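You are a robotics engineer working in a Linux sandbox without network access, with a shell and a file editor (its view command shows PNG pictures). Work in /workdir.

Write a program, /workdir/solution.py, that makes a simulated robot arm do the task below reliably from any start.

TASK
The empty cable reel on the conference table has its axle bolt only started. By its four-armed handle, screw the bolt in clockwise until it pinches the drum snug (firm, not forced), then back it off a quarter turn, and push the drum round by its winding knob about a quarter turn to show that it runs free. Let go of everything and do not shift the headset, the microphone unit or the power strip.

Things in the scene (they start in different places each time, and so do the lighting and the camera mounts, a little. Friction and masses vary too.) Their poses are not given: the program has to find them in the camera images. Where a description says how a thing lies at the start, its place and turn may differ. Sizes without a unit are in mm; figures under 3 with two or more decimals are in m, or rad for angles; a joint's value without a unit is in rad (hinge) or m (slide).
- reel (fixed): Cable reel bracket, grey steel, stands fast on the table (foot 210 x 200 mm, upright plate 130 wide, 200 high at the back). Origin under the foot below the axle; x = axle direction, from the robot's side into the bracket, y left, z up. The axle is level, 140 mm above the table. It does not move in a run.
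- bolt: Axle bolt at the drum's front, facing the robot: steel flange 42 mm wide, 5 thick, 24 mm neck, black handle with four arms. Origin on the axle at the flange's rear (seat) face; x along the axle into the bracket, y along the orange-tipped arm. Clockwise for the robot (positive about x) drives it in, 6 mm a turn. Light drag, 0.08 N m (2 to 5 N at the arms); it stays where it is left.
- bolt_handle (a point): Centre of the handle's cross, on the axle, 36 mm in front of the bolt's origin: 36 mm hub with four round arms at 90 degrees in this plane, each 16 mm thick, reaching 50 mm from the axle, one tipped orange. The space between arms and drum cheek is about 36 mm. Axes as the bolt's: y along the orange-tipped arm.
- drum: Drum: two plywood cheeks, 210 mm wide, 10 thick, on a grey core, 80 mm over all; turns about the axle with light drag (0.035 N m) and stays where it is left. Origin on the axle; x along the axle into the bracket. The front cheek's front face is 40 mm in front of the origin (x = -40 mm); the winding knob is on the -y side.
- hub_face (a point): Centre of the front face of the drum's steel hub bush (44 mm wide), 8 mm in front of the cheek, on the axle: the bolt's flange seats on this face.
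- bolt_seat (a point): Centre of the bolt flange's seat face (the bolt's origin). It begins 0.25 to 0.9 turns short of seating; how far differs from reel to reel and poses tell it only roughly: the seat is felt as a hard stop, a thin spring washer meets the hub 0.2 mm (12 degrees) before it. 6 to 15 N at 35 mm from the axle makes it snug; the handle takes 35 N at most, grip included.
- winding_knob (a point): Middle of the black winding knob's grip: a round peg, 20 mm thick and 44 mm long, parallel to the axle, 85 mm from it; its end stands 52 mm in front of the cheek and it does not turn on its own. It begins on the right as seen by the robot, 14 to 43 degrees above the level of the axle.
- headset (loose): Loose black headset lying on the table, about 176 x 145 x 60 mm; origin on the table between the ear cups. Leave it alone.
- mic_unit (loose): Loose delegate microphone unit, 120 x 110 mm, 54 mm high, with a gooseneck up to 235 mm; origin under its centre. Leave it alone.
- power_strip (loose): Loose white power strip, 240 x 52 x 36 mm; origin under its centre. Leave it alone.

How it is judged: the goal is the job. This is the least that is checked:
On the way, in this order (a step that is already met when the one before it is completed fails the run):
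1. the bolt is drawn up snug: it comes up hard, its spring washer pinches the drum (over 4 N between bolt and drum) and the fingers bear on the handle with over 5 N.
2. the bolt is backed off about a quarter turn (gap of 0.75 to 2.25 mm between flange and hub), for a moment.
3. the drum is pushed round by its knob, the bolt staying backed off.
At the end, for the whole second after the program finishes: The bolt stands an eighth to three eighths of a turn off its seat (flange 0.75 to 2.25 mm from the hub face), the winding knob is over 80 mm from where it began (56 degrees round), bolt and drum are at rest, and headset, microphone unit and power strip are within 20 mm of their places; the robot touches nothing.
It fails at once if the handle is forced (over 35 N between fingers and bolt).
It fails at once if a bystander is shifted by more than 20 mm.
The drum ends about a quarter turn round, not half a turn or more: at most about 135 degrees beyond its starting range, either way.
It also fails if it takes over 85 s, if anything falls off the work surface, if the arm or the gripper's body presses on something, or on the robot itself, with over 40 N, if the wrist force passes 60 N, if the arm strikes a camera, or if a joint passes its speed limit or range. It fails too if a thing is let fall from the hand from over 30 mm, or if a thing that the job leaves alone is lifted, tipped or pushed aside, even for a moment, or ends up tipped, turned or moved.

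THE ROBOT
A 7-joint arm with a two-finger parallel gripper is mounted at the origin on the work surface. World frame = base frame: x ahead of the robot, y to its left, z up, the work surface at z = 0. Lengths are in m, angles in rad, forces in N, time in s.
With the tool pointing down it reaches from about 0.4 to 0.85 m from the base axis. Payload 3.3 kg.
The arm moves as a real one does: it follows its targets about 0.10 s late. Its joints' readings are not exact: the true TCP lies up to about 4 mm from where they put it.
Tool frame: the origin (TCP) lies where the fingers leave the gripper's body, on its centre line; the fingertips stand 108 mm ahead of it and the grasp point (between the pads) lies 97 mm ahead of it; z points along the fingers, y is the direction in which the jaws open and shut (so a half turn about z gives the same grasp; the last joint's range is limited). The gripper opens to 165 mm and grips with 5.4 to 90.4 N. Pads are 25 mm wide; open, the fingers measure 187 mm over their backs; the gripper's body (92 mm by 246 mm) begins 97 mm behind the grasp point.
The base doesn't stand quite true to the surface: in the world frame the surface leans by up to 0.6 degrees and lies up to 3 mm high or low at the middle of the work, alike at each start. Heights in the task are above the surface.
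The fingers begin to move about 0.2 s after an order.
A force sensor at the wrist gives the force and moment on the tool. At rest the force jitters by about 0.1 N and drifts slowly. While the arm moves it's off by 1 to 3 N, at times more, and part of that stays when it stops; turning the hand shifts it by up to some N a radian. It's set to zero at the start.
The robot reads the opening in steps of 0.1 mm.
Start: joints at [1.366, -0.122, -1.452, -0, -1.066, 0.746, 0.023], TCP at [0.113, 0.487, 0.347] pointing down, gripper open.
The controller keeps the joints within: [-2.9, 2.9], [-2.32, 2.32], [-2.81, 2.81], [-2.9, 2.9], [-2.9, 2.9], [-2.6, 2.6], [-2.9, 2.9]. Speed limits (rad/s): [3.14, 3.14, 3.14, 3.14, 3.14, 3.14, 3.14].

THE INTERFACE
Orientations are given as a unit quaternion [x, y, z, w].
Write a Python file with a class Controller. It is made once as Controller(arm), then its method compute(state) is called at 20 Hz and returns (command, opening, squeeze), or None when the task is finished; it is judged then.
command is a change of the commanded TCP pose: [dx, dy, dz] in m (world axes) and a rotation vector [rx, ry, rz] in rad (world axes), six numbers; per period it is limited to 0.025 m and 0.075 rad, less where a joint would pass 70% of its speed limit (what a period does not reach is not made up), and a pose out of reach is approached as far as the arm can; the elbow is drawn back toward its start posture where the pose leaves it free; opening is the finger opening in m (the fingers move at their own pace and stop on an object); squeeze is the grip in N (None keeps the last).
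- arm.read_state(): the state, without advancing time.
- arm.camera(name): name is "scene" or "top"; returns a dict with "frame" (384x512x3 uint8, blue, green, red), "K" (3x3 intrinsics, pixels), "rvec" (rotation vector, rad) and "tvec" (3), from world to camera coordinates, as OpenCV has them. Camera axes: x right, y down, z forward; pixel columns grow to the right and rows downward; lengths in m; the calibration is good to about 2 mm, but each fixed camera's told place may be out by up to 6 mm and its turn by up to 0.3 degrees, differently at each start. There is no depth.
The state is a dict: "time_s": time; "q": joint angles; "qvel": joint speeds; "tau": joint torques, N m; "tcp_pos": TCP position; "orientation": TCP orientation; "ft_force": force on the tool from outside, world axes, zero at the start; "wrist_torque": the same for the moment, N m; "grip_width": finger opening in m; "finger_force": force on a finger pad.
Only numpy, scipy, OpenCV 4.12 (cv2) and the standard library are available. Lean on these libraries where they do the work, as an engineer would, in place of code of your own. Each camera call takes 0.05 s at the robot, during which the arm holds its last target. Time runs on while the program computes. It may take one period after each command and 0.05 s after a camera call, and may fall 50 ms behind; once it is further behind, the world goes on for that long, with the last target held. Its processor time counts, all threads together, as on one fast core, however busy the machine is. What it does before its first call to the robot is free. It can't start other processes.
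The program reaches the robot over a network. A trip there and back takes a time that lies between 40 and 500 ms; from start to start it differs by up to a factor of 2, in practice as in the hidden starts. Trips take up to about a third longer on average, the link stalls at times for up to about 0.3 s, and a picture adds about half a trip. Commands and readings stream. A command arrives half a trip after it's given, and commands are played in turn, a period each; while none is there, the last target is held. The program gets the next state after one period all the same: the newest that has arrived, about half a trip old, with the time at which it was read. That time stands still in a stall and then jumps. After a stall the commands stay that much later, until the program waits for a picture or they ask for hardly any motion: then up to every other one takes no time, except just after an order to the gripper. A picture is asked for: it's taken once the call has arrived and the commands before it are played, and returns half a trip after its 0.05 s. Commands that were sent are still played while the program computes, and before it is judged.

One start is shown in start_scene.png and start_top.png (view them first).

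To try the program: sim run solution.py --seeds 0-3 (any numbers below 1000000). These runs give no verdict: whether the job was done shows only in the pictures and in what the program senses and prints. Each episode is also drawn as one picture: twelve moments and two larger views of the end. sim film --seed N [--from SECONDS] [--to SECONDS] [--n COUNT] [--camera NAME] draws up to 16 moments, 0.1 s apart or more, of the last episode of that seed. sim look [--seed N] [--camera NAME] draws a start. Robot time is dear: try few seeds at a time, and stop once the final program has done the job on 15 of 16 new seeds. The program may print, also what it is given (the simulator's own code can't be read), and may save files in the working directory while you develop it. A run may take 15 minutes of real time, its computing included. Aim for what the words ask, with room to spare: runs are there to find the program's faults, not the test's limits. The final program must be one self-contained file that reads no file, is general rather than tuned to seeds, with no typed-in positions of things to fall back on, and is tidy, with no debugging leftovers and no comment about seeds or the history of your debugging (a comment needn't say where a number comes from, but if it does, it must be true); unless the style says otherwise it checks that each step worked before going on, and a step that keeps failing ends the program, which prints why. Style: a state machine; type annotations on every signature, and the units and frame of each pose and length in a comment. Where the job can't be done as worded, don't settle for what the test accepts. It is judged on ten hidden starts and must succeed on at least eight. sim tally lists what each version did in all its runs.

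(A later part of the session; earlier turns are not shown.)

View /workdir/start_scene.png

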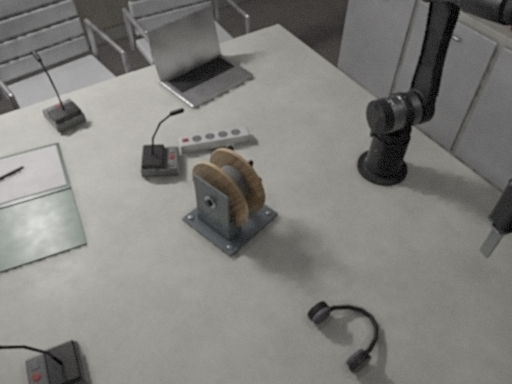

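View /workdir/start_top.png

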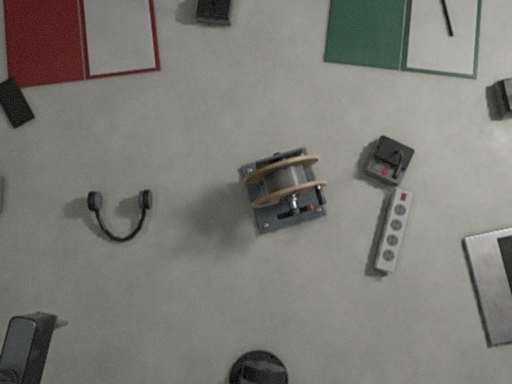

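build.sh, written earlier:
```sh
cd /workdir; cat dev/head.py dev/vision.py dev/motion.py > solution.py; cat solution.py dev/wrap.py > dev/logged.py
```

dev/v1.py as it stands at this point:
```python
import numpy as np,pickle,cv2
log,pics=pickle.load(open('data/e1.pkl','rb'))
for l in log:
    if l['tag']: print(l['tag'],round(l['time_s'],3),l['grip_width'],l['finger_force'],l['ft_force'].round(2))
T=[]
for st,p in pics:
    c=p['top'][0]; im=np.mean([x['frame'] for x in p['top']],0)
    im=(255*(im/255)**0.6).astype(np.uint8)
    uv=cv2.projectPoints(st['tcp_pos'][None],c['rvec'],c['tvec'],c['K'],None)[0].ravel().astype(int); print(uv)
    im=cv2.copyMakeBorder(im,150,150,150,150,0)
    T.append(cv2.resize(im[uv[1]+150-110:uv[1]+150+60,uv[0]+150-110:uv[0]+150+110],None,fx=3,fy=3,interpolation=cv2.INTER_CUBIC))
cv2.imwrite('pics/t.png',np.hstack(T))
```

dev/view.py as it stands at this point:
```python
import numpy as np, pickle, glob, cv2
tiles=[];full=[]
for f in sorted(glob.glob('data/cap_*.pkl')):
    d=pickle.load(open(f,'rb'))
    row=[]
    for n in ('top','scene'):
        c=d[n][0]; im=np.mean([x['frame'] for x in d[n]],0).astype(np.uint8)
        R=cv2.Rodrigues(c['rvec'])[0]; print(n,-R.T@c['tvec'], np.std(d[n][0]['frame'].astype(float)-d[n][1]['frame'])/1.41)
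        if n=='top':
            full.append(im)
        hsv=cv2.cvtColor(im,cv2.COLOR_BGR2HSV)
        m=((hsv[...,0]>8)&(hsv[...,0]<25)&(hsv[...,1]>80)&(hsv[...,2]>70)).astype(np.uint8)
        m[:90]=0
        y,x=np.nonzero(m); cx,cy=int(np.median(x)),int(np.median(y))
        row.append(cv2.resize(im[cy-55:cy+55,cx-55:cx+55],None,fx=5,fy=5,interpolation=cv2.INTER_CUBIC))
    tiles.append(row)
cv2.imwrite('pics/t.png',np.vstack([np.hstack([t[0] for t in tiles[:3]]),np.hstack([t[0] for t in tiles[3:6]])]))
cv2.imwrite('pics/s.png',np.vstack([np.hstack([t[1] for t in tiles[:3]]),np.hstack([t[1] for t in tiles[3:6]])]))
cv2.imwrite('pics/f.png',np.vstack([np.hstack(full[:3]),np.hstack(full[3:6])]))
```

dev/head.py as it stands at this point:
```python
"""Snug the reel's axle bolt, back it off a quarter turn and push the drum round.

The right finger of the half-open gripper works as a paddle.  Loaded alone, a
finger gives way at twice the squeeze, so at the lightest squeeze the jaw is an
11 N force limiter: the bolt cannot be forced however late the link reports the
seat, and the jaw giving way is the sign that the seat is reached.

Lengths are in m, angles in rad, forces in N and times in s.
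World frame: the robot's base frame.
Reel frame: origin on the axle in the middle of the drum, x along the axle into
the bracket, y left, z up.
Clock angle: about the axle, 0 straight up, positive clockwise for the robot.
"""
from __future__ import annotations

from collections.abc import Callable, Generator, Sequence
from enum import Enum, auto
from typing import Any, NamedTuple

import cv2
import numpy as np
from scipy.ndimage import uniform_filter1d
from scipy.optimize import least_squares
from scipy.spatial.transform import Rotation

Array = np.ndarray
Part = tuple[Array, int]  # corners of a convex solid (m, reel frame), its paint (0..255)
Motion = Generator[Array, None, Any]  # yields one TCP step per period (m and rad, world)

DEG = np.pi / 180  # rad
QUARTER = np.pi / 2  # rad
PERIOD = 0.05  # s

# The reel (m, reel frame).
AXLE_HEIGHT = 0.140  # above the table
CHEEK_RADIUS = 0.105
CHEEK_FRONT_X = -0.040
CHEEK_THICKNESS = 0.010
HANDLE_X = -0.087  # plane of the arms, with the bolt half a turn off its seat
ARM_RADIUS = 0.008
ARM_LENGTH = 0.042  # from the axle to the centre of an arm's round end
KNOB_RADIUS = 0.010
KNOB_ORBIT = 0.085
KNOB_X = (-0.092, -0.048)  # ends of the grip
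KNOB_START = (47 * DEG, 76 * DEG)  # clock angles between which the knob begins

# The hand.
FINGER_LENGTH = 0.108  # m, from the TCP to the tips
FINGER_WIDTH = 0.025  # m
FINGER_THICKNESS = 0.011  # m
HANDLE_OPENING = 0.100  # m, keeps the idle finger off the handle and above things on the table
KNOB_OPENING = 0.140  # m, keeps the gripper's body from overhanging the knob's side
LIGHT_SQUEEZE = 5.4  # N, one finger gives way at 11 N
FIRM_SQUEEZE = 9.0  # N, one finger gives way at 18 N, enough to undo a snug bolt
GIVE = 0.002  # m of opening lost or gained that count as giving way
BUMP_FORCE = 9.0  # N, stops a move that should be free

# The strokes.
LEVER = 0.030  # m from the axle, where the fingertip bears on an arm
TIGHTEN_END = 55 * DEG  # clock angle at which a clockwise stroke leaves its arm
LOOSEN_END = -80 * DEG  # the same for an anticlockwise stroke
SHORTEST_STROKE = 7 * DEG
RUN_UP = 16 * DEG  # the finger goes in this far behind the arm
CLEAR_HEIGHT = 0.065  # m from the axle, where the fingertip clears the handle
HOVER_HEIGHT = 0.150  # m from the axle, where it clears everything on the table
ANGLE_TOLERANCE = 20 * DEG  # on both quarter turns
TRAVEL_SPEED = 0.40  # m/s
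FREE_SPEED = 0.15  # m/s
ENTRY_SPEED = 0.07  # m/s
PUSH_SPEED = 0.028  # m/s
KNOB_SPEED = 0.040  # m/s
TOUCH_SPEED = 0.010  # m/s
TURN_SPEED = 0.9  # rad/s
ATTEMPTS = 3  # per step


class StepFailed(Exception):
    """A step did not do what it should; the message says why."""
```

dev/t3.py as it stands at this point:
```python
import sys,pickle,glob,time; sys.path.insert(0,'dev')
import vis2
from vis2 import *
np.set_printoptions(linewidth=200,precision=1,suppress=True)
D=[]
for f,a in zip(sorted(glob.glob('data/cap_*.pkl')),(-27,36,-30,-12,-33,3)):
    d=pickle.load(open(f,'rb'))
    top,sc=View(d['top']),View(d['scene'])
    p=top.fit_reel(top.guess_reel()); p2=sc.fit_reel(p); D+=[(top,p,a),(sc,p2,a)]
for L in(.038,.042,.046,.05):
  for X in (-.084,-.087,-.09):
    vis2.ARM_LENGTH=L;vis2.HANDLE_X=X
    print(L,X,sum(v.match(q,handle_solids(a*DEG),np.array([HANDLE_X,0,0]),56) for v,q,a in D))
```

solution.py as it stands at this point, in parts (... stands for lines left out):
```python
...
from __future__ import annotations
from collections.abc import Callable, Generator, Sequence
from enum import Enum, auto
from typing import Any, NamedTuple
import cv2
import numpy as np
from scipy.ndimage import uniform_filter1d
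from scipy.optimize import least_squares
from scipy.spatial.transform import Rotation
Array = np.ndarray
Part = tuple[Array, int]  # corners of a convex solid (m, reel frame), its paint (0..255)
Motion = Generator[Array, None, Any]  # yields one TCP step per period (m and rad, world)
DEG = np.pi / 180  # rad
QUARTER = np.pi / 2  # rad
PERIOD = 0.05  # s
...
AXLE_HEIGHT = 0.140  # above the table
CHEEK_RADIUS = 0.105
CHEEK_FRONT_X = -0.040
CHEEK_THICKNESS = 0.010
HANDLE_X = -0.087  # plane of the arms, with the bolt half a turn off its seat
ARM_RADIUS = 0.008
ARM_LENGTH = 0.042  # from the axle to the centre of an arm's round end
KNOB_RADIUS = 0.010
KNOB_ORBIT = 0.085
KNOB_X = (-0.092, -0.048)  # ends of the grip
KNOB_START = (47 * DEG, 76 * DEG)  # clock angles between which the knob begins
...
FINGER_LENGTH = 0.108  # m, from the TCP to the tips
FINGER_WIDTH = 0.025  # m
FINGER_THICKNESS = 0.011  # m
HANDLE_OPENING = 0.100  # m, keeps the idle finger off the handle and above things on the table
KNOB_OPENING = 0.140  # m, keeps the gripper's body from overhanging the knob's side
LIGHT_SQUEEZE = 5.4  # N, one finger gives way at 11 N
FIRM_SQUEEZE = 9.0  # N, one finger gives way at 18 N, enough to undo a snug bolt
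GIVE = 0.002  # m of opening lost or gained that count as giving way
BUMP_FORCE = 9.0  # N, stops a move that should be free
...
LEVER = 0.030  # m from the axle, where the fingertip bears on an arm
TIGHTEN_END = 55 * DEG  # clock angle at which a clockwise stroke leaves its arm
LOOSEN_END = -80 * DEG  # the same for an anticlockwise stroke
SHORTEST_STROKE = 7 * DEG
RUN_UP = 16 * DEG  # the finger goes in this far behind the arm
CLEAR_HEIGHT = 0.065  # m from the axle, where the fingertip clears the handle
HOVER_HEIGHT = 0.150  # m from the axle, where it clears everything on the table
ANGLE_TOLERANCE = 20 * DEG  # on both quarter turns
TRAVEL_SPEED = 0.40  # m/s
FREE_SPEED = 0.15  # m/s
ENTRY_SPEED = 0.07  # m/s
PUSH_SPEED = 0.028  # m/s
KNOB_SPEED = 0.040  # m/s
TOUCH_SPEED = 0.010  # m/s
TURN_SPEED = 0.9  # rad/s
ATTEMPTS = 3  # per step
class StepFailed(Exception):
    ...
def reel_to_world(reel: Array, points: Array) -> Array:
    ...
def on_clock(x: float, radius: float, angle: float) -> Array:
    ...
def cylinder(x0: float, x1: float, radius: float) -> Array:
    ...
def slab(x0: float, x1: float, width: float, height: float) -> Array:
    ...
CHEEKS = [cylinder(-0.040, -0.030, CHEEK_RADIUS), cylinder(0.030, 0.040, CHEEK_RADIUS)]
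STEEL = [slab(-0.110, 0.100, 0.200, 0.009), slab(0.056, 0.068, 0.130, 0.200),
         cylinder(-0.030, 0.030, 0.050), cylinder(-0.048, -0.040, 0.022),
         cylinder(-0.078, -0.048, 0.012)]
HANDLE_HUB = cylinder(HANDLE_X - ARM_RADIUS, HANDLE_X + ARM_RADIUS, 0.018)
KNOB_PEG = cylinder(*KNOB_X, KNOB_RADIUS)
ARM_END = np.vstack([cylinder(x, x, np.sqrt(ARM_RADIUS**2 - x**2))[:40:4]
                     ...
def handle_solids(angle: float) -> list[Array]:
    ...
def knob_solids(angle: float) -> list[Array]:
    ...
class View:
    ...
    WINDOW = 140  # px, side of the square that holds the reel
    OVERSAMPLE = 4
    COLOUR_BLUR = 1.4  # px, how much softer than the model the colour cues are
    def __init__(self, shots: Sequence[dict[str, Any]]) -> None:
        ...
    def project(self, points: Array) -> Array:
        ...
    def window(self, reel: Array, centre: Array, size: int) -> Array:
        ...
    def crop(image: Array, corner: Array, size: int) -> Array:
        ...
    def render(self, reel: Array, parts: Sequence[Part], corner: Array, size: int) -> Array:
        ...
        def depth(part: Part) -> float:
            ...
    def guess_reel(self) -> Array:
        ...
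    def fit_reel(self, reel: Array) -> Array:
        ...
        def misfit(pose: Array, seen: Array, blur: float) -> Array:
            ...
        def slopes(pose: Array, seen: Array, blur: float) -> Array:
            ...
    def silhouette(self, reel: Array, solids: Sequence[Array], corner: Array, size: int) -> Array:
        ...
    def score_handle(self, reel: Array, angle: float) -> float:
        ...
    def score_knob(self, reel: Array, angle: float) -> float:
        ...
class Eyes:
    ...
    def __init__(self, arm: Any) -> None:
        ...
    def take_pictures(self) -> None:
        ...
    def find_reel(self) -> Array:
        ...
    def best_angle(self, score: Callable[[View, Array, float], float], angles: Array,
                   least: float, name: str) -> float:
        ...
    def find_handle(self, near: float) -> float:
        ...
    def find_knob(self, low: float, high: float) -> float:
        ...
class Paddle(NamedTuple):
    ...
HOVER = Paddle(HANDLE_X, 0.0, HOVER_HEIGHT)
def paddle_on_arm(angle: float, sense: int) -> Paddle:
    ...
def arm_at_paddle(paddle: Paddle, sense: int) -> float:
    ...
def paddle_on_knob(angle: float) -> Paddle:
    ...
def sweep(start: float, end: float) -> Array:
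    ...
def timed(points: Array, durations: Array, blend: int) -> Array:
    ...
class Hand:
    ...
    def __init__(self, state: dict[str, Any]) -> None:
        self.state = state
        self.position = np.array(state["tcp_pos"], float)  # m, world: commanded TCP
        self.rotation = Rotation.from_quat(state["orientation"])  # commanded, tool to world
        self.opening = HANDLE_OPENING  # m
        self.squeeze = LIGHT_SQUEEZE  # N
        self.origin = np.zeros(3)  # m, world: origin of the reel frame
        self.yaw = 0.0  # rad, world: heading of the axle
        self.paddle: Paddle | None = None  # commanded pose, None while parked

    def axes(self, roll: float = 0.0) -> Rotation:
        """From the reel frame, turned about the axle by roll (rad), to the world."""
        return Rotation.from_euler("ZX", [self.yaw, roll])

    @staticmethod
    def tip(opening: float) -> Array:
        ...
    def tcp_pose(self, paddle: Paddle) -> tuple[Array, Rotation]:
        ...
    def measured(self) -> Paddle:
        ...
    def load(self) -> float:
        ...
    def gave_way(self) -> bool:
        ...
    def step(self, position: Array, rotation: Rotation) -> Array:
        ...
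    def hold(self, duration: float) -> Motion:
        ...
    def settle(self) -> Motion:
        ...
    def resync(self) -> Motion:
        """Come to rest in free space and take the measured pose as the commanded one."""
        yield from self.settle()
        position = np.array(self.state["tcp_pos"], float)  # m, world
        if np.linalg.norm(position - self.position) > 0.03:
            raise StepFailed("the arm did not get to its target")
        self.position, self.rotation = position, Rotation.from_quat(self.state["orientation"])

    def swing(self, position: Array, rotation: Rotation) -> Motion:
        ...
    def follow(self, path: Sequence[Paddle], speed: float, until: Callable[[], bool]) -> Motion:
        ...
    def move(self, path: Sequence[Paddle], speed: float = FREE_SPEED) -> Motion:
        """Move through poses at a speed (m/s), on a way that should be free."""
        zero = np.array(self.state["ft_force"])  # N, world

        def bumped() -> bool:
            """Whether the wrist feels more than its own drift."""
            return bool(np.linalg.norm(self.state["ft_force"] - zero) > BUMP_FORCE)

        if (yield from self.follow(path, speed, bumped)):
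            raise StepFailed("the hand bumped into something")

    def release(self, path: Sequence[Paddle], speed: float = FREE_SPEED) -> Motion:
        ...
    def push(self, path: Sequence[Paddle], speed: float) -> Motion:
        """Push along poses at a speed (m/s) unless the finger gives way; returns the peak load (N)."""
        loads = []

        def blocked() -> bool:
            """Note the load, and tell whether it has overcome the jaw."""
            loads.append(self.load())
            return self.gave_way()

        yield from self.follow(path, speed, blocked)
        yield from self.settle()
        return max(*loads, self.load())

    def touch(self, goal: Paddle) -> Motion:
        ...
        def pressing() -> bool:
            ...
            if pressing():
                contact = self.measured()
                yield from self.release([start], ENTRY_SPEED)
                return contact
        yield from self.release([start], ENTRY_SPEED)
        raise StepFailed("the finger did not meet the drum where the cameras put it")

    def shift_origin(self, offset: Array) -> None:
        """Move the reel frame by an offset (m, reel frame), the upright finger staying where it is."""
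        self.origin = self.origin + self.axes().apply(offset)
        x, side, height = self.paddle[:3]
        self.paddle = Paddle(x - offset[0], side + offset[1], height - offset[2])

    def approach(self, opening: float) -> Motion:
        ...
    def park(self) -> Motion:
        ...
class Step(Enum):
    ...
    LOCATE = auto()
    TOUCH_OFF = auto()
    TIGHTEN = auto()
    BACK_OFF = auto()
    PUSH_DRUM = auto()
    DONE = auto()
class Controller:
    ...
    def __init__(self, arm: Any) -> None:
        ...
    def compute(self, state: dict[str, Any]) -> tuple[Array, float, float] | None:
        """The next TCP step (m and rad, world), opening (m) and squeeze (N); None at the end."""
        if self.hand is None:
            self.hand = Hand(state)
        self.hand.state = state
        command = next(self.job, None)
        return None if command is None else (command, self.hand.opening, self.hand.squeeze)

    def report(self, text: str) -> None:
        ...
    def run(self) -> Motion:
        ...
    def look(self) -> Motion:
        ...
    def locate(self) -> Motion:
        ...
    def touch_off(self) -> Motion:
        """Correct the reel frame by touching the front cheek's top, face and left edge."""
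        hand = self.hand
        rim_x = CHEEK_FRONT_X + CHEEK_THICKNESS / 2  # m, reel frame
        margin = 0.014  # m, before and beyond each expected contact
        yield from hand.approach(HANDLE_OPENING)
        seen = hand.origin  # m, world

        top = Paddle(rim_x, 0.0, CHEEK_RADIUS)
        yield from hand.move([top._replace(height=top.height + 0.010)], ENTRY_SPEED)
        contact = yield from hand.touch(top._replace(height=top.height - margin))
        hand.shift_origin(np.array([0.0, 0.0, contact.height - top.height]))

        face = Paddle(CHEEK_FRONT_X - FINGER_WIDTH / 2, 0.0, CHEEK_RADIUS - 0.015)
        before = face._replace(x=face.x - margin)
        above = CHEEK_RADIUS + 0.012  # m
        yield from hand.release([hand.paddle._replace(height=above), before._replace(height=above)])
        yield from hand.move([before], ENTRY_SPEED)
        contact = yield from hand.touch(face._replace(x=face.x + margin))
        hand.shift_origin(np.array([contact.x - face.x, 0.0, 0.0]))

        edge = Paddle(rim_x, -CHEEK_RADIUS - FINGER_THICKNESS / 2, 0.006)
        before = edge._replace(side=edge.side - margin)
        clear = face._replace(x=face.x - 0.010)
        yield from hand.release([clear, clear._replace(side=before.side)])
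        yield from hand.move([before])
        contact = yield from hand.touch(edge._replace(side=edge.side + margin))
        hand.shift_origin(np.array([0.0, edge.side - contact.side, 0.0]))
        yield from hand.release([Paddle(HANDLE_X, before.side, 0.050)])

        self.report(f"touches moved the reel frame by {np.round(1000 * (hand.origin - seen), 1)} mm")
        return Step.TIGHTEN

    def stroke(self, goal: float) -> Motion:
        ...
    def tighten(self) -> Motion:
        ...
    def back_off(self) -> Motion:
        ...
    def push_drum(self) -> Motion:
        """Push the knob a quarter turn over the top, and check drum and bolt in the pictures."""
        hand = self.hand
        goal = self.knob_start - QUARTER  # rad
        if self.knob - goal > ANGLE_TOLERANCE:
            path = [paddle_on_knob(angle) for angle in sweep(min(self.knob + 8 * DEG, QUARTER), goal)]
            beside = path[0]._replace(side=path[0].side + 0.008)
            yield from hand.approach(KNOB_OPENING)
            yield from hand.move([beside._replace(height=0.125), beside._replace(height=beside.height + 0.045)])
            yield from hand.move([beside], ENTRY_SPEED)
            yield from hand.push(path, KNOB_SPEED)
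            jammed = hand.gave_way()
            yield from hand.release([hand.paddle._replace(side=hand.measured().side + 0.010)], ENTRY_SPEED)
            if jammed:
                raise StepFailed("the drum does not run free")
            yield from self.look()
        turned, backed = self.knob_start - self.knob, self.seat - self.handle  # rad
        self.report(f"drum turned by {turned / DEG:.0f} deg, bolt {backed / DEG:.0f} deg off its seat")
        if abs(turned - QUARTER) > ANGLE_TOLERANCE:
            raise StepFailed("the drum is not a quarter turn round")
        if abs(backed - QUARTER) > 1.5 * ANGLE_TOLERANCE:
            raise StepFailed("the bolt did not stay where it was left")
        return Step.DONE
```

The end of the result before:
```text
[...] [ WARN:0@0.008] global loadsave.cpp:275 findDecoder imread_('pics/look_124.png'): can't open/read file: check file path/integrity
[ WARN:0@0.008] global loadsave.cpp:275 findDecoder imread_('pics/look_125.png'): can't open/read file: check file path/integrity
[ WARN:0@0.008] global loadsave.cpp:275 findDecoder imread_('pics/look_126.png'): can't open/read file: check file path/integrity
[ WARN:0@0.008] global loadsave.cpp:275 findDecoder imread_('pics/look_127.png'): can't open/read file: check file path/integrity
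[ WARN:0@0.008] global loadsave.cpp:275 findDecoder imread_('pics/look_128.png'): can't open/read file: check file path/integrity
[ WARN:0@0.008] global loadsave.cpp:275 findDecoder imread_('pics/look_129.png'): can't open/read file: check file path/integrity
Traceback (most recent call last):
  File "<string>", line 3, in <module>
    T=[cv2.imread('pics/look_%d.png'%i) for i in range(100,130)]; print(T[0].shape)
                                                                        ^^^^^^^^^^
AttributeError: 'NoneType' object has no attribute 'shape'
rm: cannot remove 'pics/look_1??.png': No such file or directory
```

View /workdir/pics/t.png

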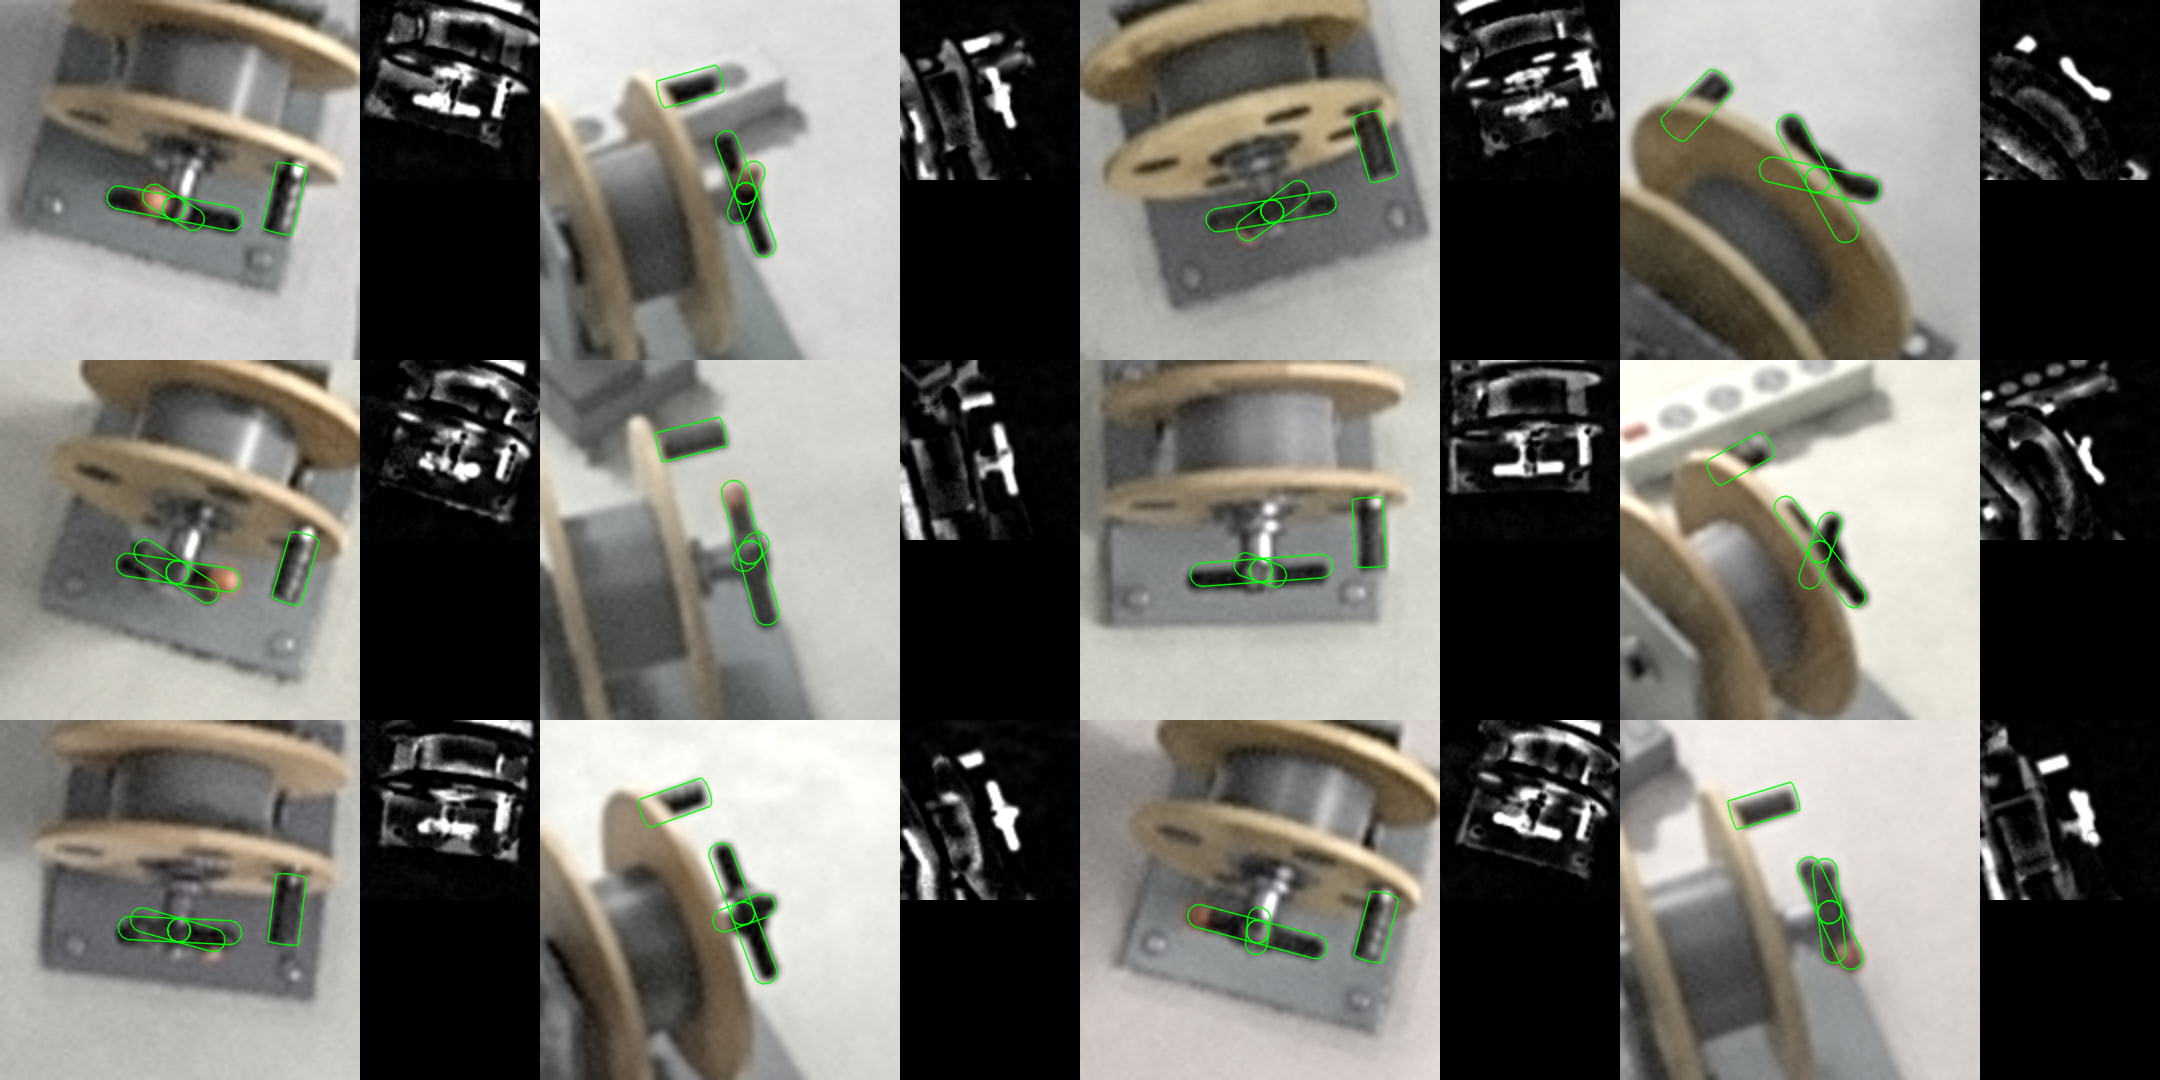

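```bash
cd /workdir; python3 -c "
import cv2,numpy as np,glob,os
F=sorted(glob.glob('pics/look_*.png'),key=os.path.getmtime)[-30:]
T=[cv2.imread(f) for f in F]; print(T[0].shape)
T=[t[60:300,70:440] for t in T]
cv2.imwrite('pics/t.png',np.vstack([np.hstack(T[i:i+5]) for i in range(0,30,5)]))"
cat > dev/plot.py <<'E'
import numpy as np,pickle,sys,cv2,glob
rows=[]
for f in sys.argv[1:]:
    log,pics,rep,reels=pickle.load(open(f,'rb'))
    im=np.full((220,1900,3),255,np.uint8); t=np.array([l['time_s'] for l in log])
    def pl(y,c):
        cv2.polylines(im,[np.c_[t*28,200-np.array(y)*10].astype(np.int32)],False,c,1,cv2.LINE_AA)
    for v in(0,5,10,15): pl(t*0+v,(220,220,220))
    for s in range(0,70,5): cv2.putText(im,str(s),(s*28,215),0,.4,(0,0,0))
    pl([2*l['finger_force'] for l in log],(0,0,255))
    pl([0 if l['paddle'] is None else l['paddle'][2]*100 for l in log],(255,0,0))
    pl([0 if l['paddle'] is None else 10+l['paddle'][3]*5.73 for l in log],(0,160,0))
    pl([abs(l['grip_width']-l['op'])*200 for l in log],(0,0,0))
    F=np.array([l['ft_force'] for l in log]); pl(np.linalg.norm(F-np.median(F,0),axis=1),(200,120,255))
    cv2.putText(im,f,(5,12),0,.45,(0,0,0)); rows.append(im)
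    print(f,np.array([l['q'] for l in log]).min(0).round(1),np.array([l['q'] for l in log]).max(0).round(1))
cv2.imwrite('pics/s.png',np.vstack(rows))
E
python3 dev/plot.py data/run_*
```

View /workdir/pics/t.png

View /workdir/pics/s.png

View /workdir/pics/film_13_2.png

```text
(384, 512, 3)
data/run_0.545_-0.127.pkl [-0.4 -0.3 -1.8 -0.5 -1.1  0.5 -0.1] [ 1.4  0.1 -1.4  0.3 -1.   0.8  0.7]
data/run_0.574_-0.096.pkl [-0.4 -0.3 -1.8 -0.6 -1.1  0.5 -0.4] [ 1.4 -0.  -1.3  0.3 -1.   0.8  0.5]
data/run_0.656_0.199.pkl [ 0.2 -0.2 -1.5 -0.6 -1.1  0.5 -0.1] [ 1.4  0.4 -1.   0.3 -0.9  0.9  0.5]
data/run_0.698_-0.001.pkl [-0.1 -0.2 -1.5 -0.5 -1.1  0.5  0. ] [ 1.4  0.6 -0.9  0.3 -0.8  1.2  0.7]
```

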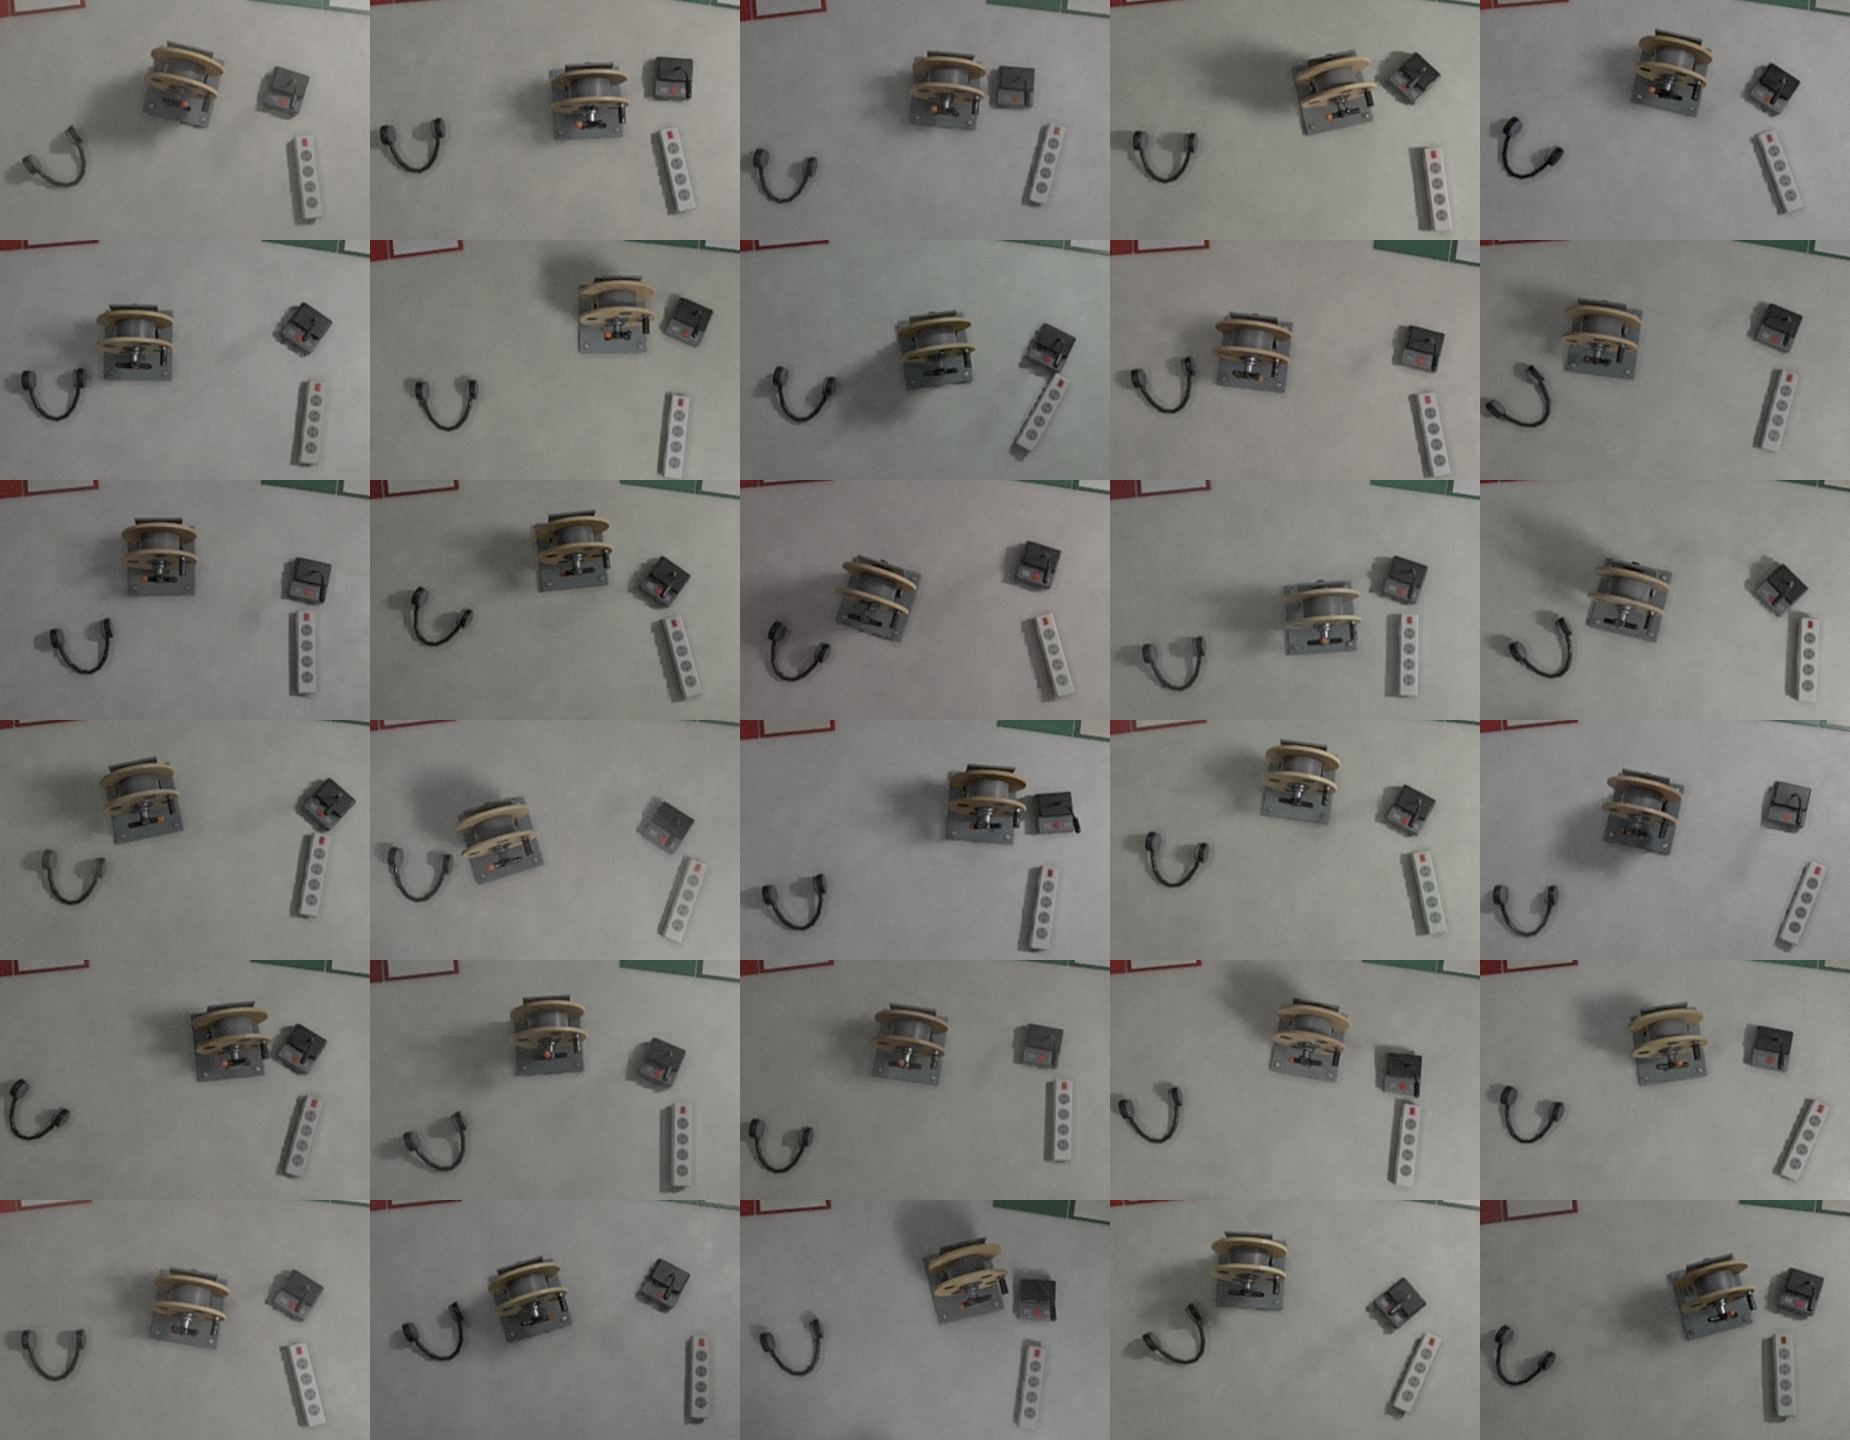

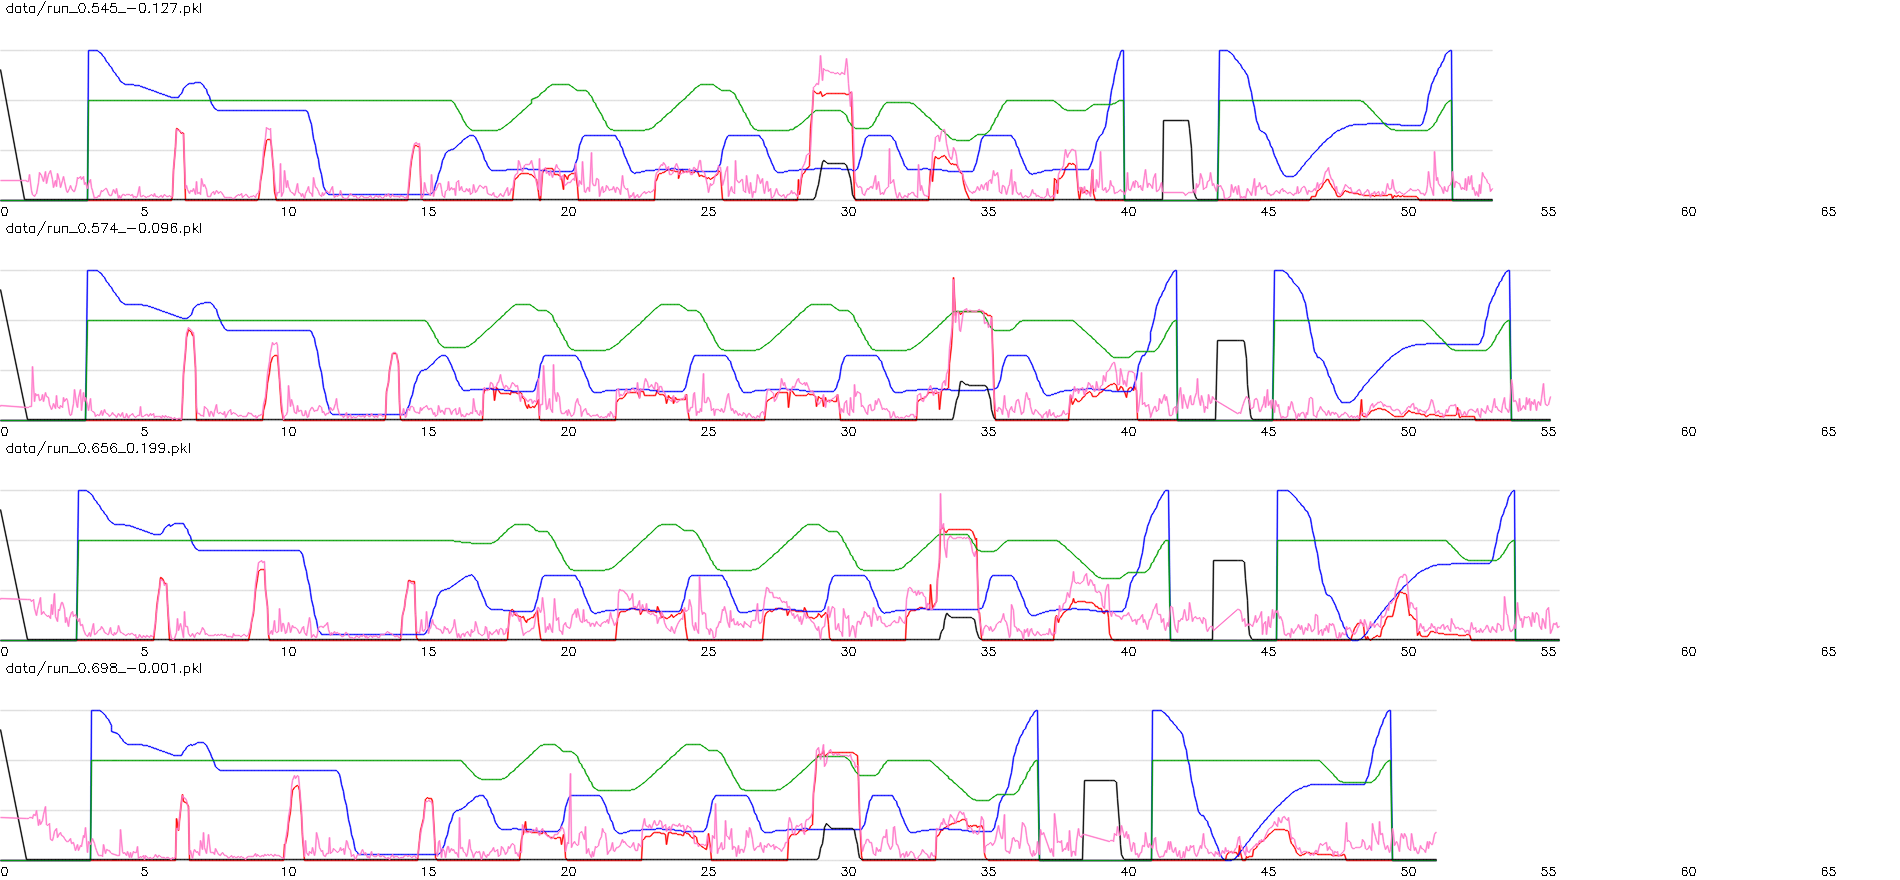

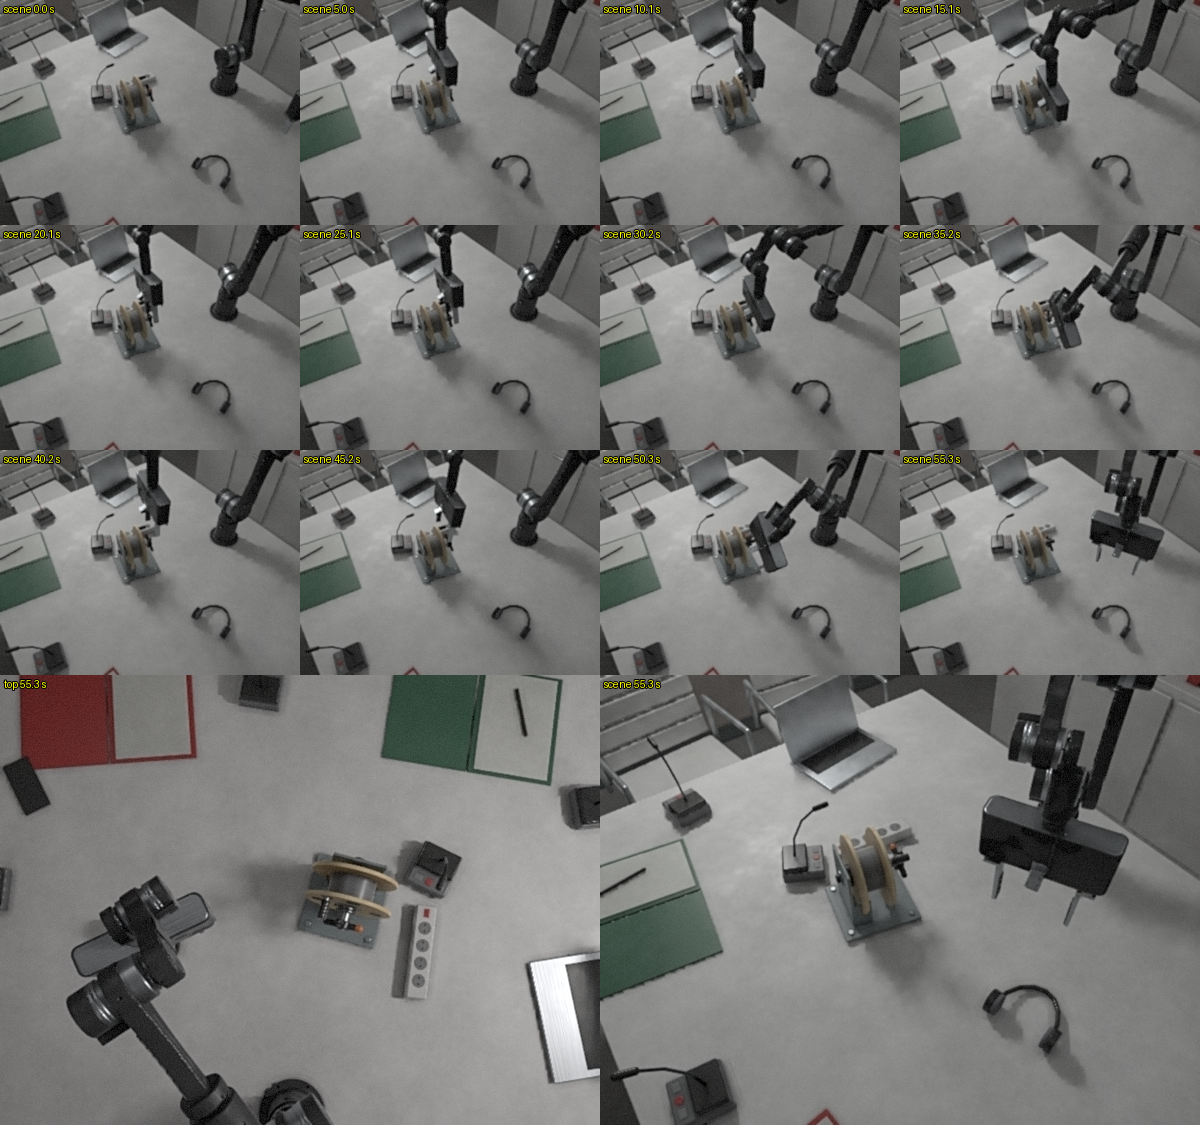

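```bash
cd /workdir; python3 - <<'E'
s=open('dev/motion.py').read()
def rep(a,b):
    global s
    assert s.count(a)==1,a
    s=s.replace(a,b)
def between(a,b,new):
    global s
    i=s.index(a); j=s.index(b,i) if b else len(s); s=s[:i]+new+s[j:]
rep('''        self.paddle: Paddle | None = None  # commanded pose, None while parked
''','''        self.paddle: Paddle | None = None  # commanded pose, None while parked
        self.forces: deque[Array] = deque(maxlen=5)  # N, world: latest wrist readings

    def update(self, state: dict[str, Any]) -> None:
        """Take in this period's readings."""
        self.state = state
        self.forces.append(np.array(state["ft_force"], float))
''')
rep("self.hand.state = state","self.hand.update(state)")
rep('''        zero = np.array(self.state["ft_force"])  # N, world

        def bumped''','''        zero = np.median(self.forces, axis=0)  # N, world

        def bumped''')
rep('''more than its own drift."""
            return bool(np.linalg.norm(self.state["ft_force"] - zero) > BUMP_FORCE)''','''more than its own drift and spikes."""
            return bool(np.linalg.norm(np.median(self.forces, axis=0) - zero) > BUMP_FORCE)''')
between('''        yield from self.settle()
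        start, zero''','    def shift_origin','''        start = self.paddle
        met = yield from self.follow([goal], TOUCH_SPEED, lambda: self.load() > TOUCH_FORCE)
        contact = self.measured()
        yield from self.release([start], ENTRY_SPEED)
        if not met:
            raise StepFailed("the finger did not meet the drum where the cameras put it")
        return contact

''')
rep("margin = 0.014  # m, before and beyond each expected contact","margin = 0.018  # m, more than the cameras are out by")
rep("top.height + 0.010)]","top.height + 0.012)]")
rep("path[0].side + 0.008","path[0].side + 0.006")
rep('''            yield from hand.move([beside._replace(height=0.125), beside._replace(height=beside.height + 0.045)])
''','''            yield from hand.move([beside._replace(height=h) for h in (0.125, beside.height + 0.045)])
''')
open('dev/motion.py','w').write(s)
s=open('dev/head.py').read()
rep("from collections.abc","from collections import deque\nfrom collections.abc")
rep("BUMP_FORCE = 9.0  # N, stops a move that should be free\n","TOUCH_FORCE = 2.5  # N on the finger that count as a touch\nBUMP_FORCE = 12.0  # N at the wrist, stops a move that should be free\n")
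open('dev/head.py','w').write(s)
E
sh dev/build.sh; mkdir -p data/looks; for i in $(seq 100 129); do for c in top scene; do f=$(sim look --seed $i --camera $c | awk '{print $2}'); mv $f data/looks/${i}_$c.png; done; done; rm pics/look_*
cat > dev/t4.py <<'E'
import sys,pickle,glob; sys.path.insert(0,'.')
import solution as S
from solution import *
d=pickle.load(open(sorted(glob.glob('data/cap_*'))[0],'rb'))
last={}
ls=S.least_squares
def spy(*a,**k):
    r=ls(*a,**k); last['r']=np.var(r.fun)/np.var(k['args'][0]); return r
S.least_squares=spy
for i in range(100,130):
    out=str(i); sh=0; sk=0; A=np.arange(-44,46,2)*DEG; K=np.arange(44,80,2)*DEG
    for n in('top','scene'):
        v=View([dict(d[n][0],frame=cv2.imread('data/looks/%d_%s.png'%(i,n)))])
        wood=((v.yellowness>.05)&(v.redness>.25*v.yellowness)&(v.redness<1.5*v.yellowness)).sum()
        try:
            g=v.guess_reel()
            if n=='scene': g[2]=p[2]
            p=v.fit_reel(g)
            h=np.array([v.score_handle(p,a) for a in A]); k=np.array([v.score_knob(p,a) for a in K]); sh=sh+h; sk=sk+k
            out+=' | %4d res %.2f yaw %3.0f H %3.0f %.2f K %2.0f %4.0f'%(wood,last['r'],p[2]/DEG,A[h.argmax()]/DEG,h.max(),K[k.argmax()]/DEG,k.max())
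        except StepFailed as e: out+=' | %d %s %s'%(wood,e,last)
    print(out,'| %.0f %.2f %.0f %.0f'%(A[sh.argmax()]/DEG,sh.max(),K[sk.argmax()]/DEG,sk.max()))
E
python3 dev/t4.py
```

```text
100 | 2019 res 0.17 yaw -13 H  38 0.64 K 68   29 | 1613 res 0.17 yaw -13 H  38 0.77 K 74   75 | 38 1.41 72 101
101 | 1593 res 0.28 yaw   4 H  24 0.67 K 66   32 | 2144 res 0.13 yaw   2 H  24 0.67 K 78   14 | 24 1.34 78 30
102 | 2107 res 0.17 yaw  -4 H  34 0.69 K 66   11 | 1909 res 0.09 yaw  -6 H  36 0.78 K 74   40 | 36 1.46 70 37
103 | 1998 res 0.17 yaw  14 H -10 0.60 K 52   86 | 2426 res 0.10 yaw  11 H   2 0.46 K 62   20 | 2 1.05 54 102
104 | 2421 res 0.15 yaw -12 H  20 0.66 K 68   69 | 1535 res 0.18 yaw -14 H  18 0.76 K 70   62 | 20 1.42 68 130
105 | 2177 res 0.11 yaw   1 H  22 0.59 K 68   44 | 2764 res 0.07 yaw  -2 H  12 0.82 K 78   22 | 14 1.40 72 48
106 | 2139 res 0.22 yaw   1 H  38 0.69 K 52  105 | 2047 res 0.20 yaw  -3 H  38 0.66 K 58   52 | 38 1.35 54 151
107 | 1946 res 0.13 yaw  10 H  10 0.46 K 52   66 | 2715 res 0.06 yaw   8 H   8 0.70 K 62   26 | 8 1.16 54 81
108 | 1672 res 0.13 yaw  -6 H  38 0.60 K 60   22 | 2357 res 0.07 yaw  -7 H  42 0.74 K 70   55 | 42 1.33 60 60
109 | 1897 res 0.11 yaw  -6 H -36 0.55 K 50   55 | 2227 res 0.12 yaw  -7 H -36 0.78 K 74   53 | -36 1.33 50 83
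110 | 2364 res 0.19 yaw   2 H  18 0.57 K 46    9 | 3025 res 0.12 yaw  -2 H  10 0.81 K 58   81 | 10 1.37 48 75
111 | 2274 res 0.11 yaw   8 H -12 0.53 K 58   35 | 2296 res 0.10 yaw   3 H -12 0.75 K 78   24 | -12 1.28 66 37
112 | 1697 res 0.16 yaw -16 H   6 0.60 K 66   46 | 2777 res 0.10 yaw -19 H -10 0.88 K 76   52 | -8 1.47 70 70
113 | 1303 res 0.22 yaw   5 H -10 0.72 K 54   24 | 2465 res 0.10 yaw   4 H -16 0.48 K 72   11 | -16 1.19 56 11
114 | 1354 res 0.12 yaw -13 H -10 0.63 K 58   36 | 3146 res 0.13 yaw -13 H -14 0.77 K 70   44 | -12 1.40 58 60
115 | 2147 res 0.21 yaw  13 H -10 0.56 K 60   52 | 2735 res 0.09 yaw  12 H  -2 0.75 K 74   31 | -2 1.30 62 59
116 | 1948 res 0.16 yaw  18 H  -2 0.48 K 56   62 | 3681 res 0.07 yaw  16 H  12 0.26 K 62   15 | 12 0.74 56 73
117 | 2390 res 0.13 yaw  -2 H -34 0.52 K 68   33 | 1509 res 0.10 yaw  -6 H -36 0.74 K 74   43 | -36 1.26 74 71
118 | 2214 res 0.13 yaw  -7 H  12 0.64 K 60   35 | 2125 res 0.17 yaw -13 H  10 0.76 K 74   62 | 12 1.40 66 68
119 | 1762 res 0.19 yaw -11 H -34 0.57 K 62   55 | 2746 res 0.14 yaw -15 H -30 0.82 K 64   64 | -30 1.39 62 119
120 | 2072 res 0.17 yaw   7 H  28 0.66 K 58   51 | 2255 res 0.09 yaw   5 H  30 0.62 K 64   26 | 28 1.29 60 74
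121 | 2228 res 0.17 yaw   5 H -12 0.54 K 60    6 | 2194 res 0.15 yaw  -1 H -16 0.78 K 70   59 | -16 1.32 62 50
122 | 1881 res 0.17 yaw  -7 H -16 0.63 K 64    7 | 1766 res 0.12 yaw -12 H -16 0.78 K 74   56 | -16 1.40 68 49
123 | 2071 res 0.14 yaw -10 H -14 0.71 K 68   79 | 1318 res 0.18 yaw  -9 H -18 0.73 K 76   51 | -16 1.44 74 119
124 | 2283 res 0.12 yaw  10 H  24 0.55 K 50   98 | 2958 res 0.08 yaw   9 H  20 0.64 K 60   43 | 20 1.19 50 131
125 | 1814 res 0.11 yaw  -8 H -42 0.58 K 68    2 | 1821 res 0.09 yaw -12 H -36 0.80 K 76   34 | -38 1.38 72 27
126 | 2104 res 0.14 yaw  19 H  24 0.51 K 62   31 | 3252 res 0.05 yaw  13 H  20 0.68 K 76    8 | 20 1.19 66 27
127 | 2402 res 0.10 yaw  14 H -26 0.60 K 72   82 | 2719 res 0.07 yaw  16 H -28 0.68 K 78   -1 | -28 1.28 78 80
128 | 2217 res 0.23 yaw  -2 H   4 0.60 K 72   33 | 2877 res 0.10 yaw  -4 H  10 0.81 K 78   52 | 8 1.41 76 80
129 | 1876 res 0.15 yaw  17 H  26 0.54 K 52   39 | 2636 res 0.07 yaw  13 H  24 0.50 K 78   -2 | 24 1.04 78 22
```

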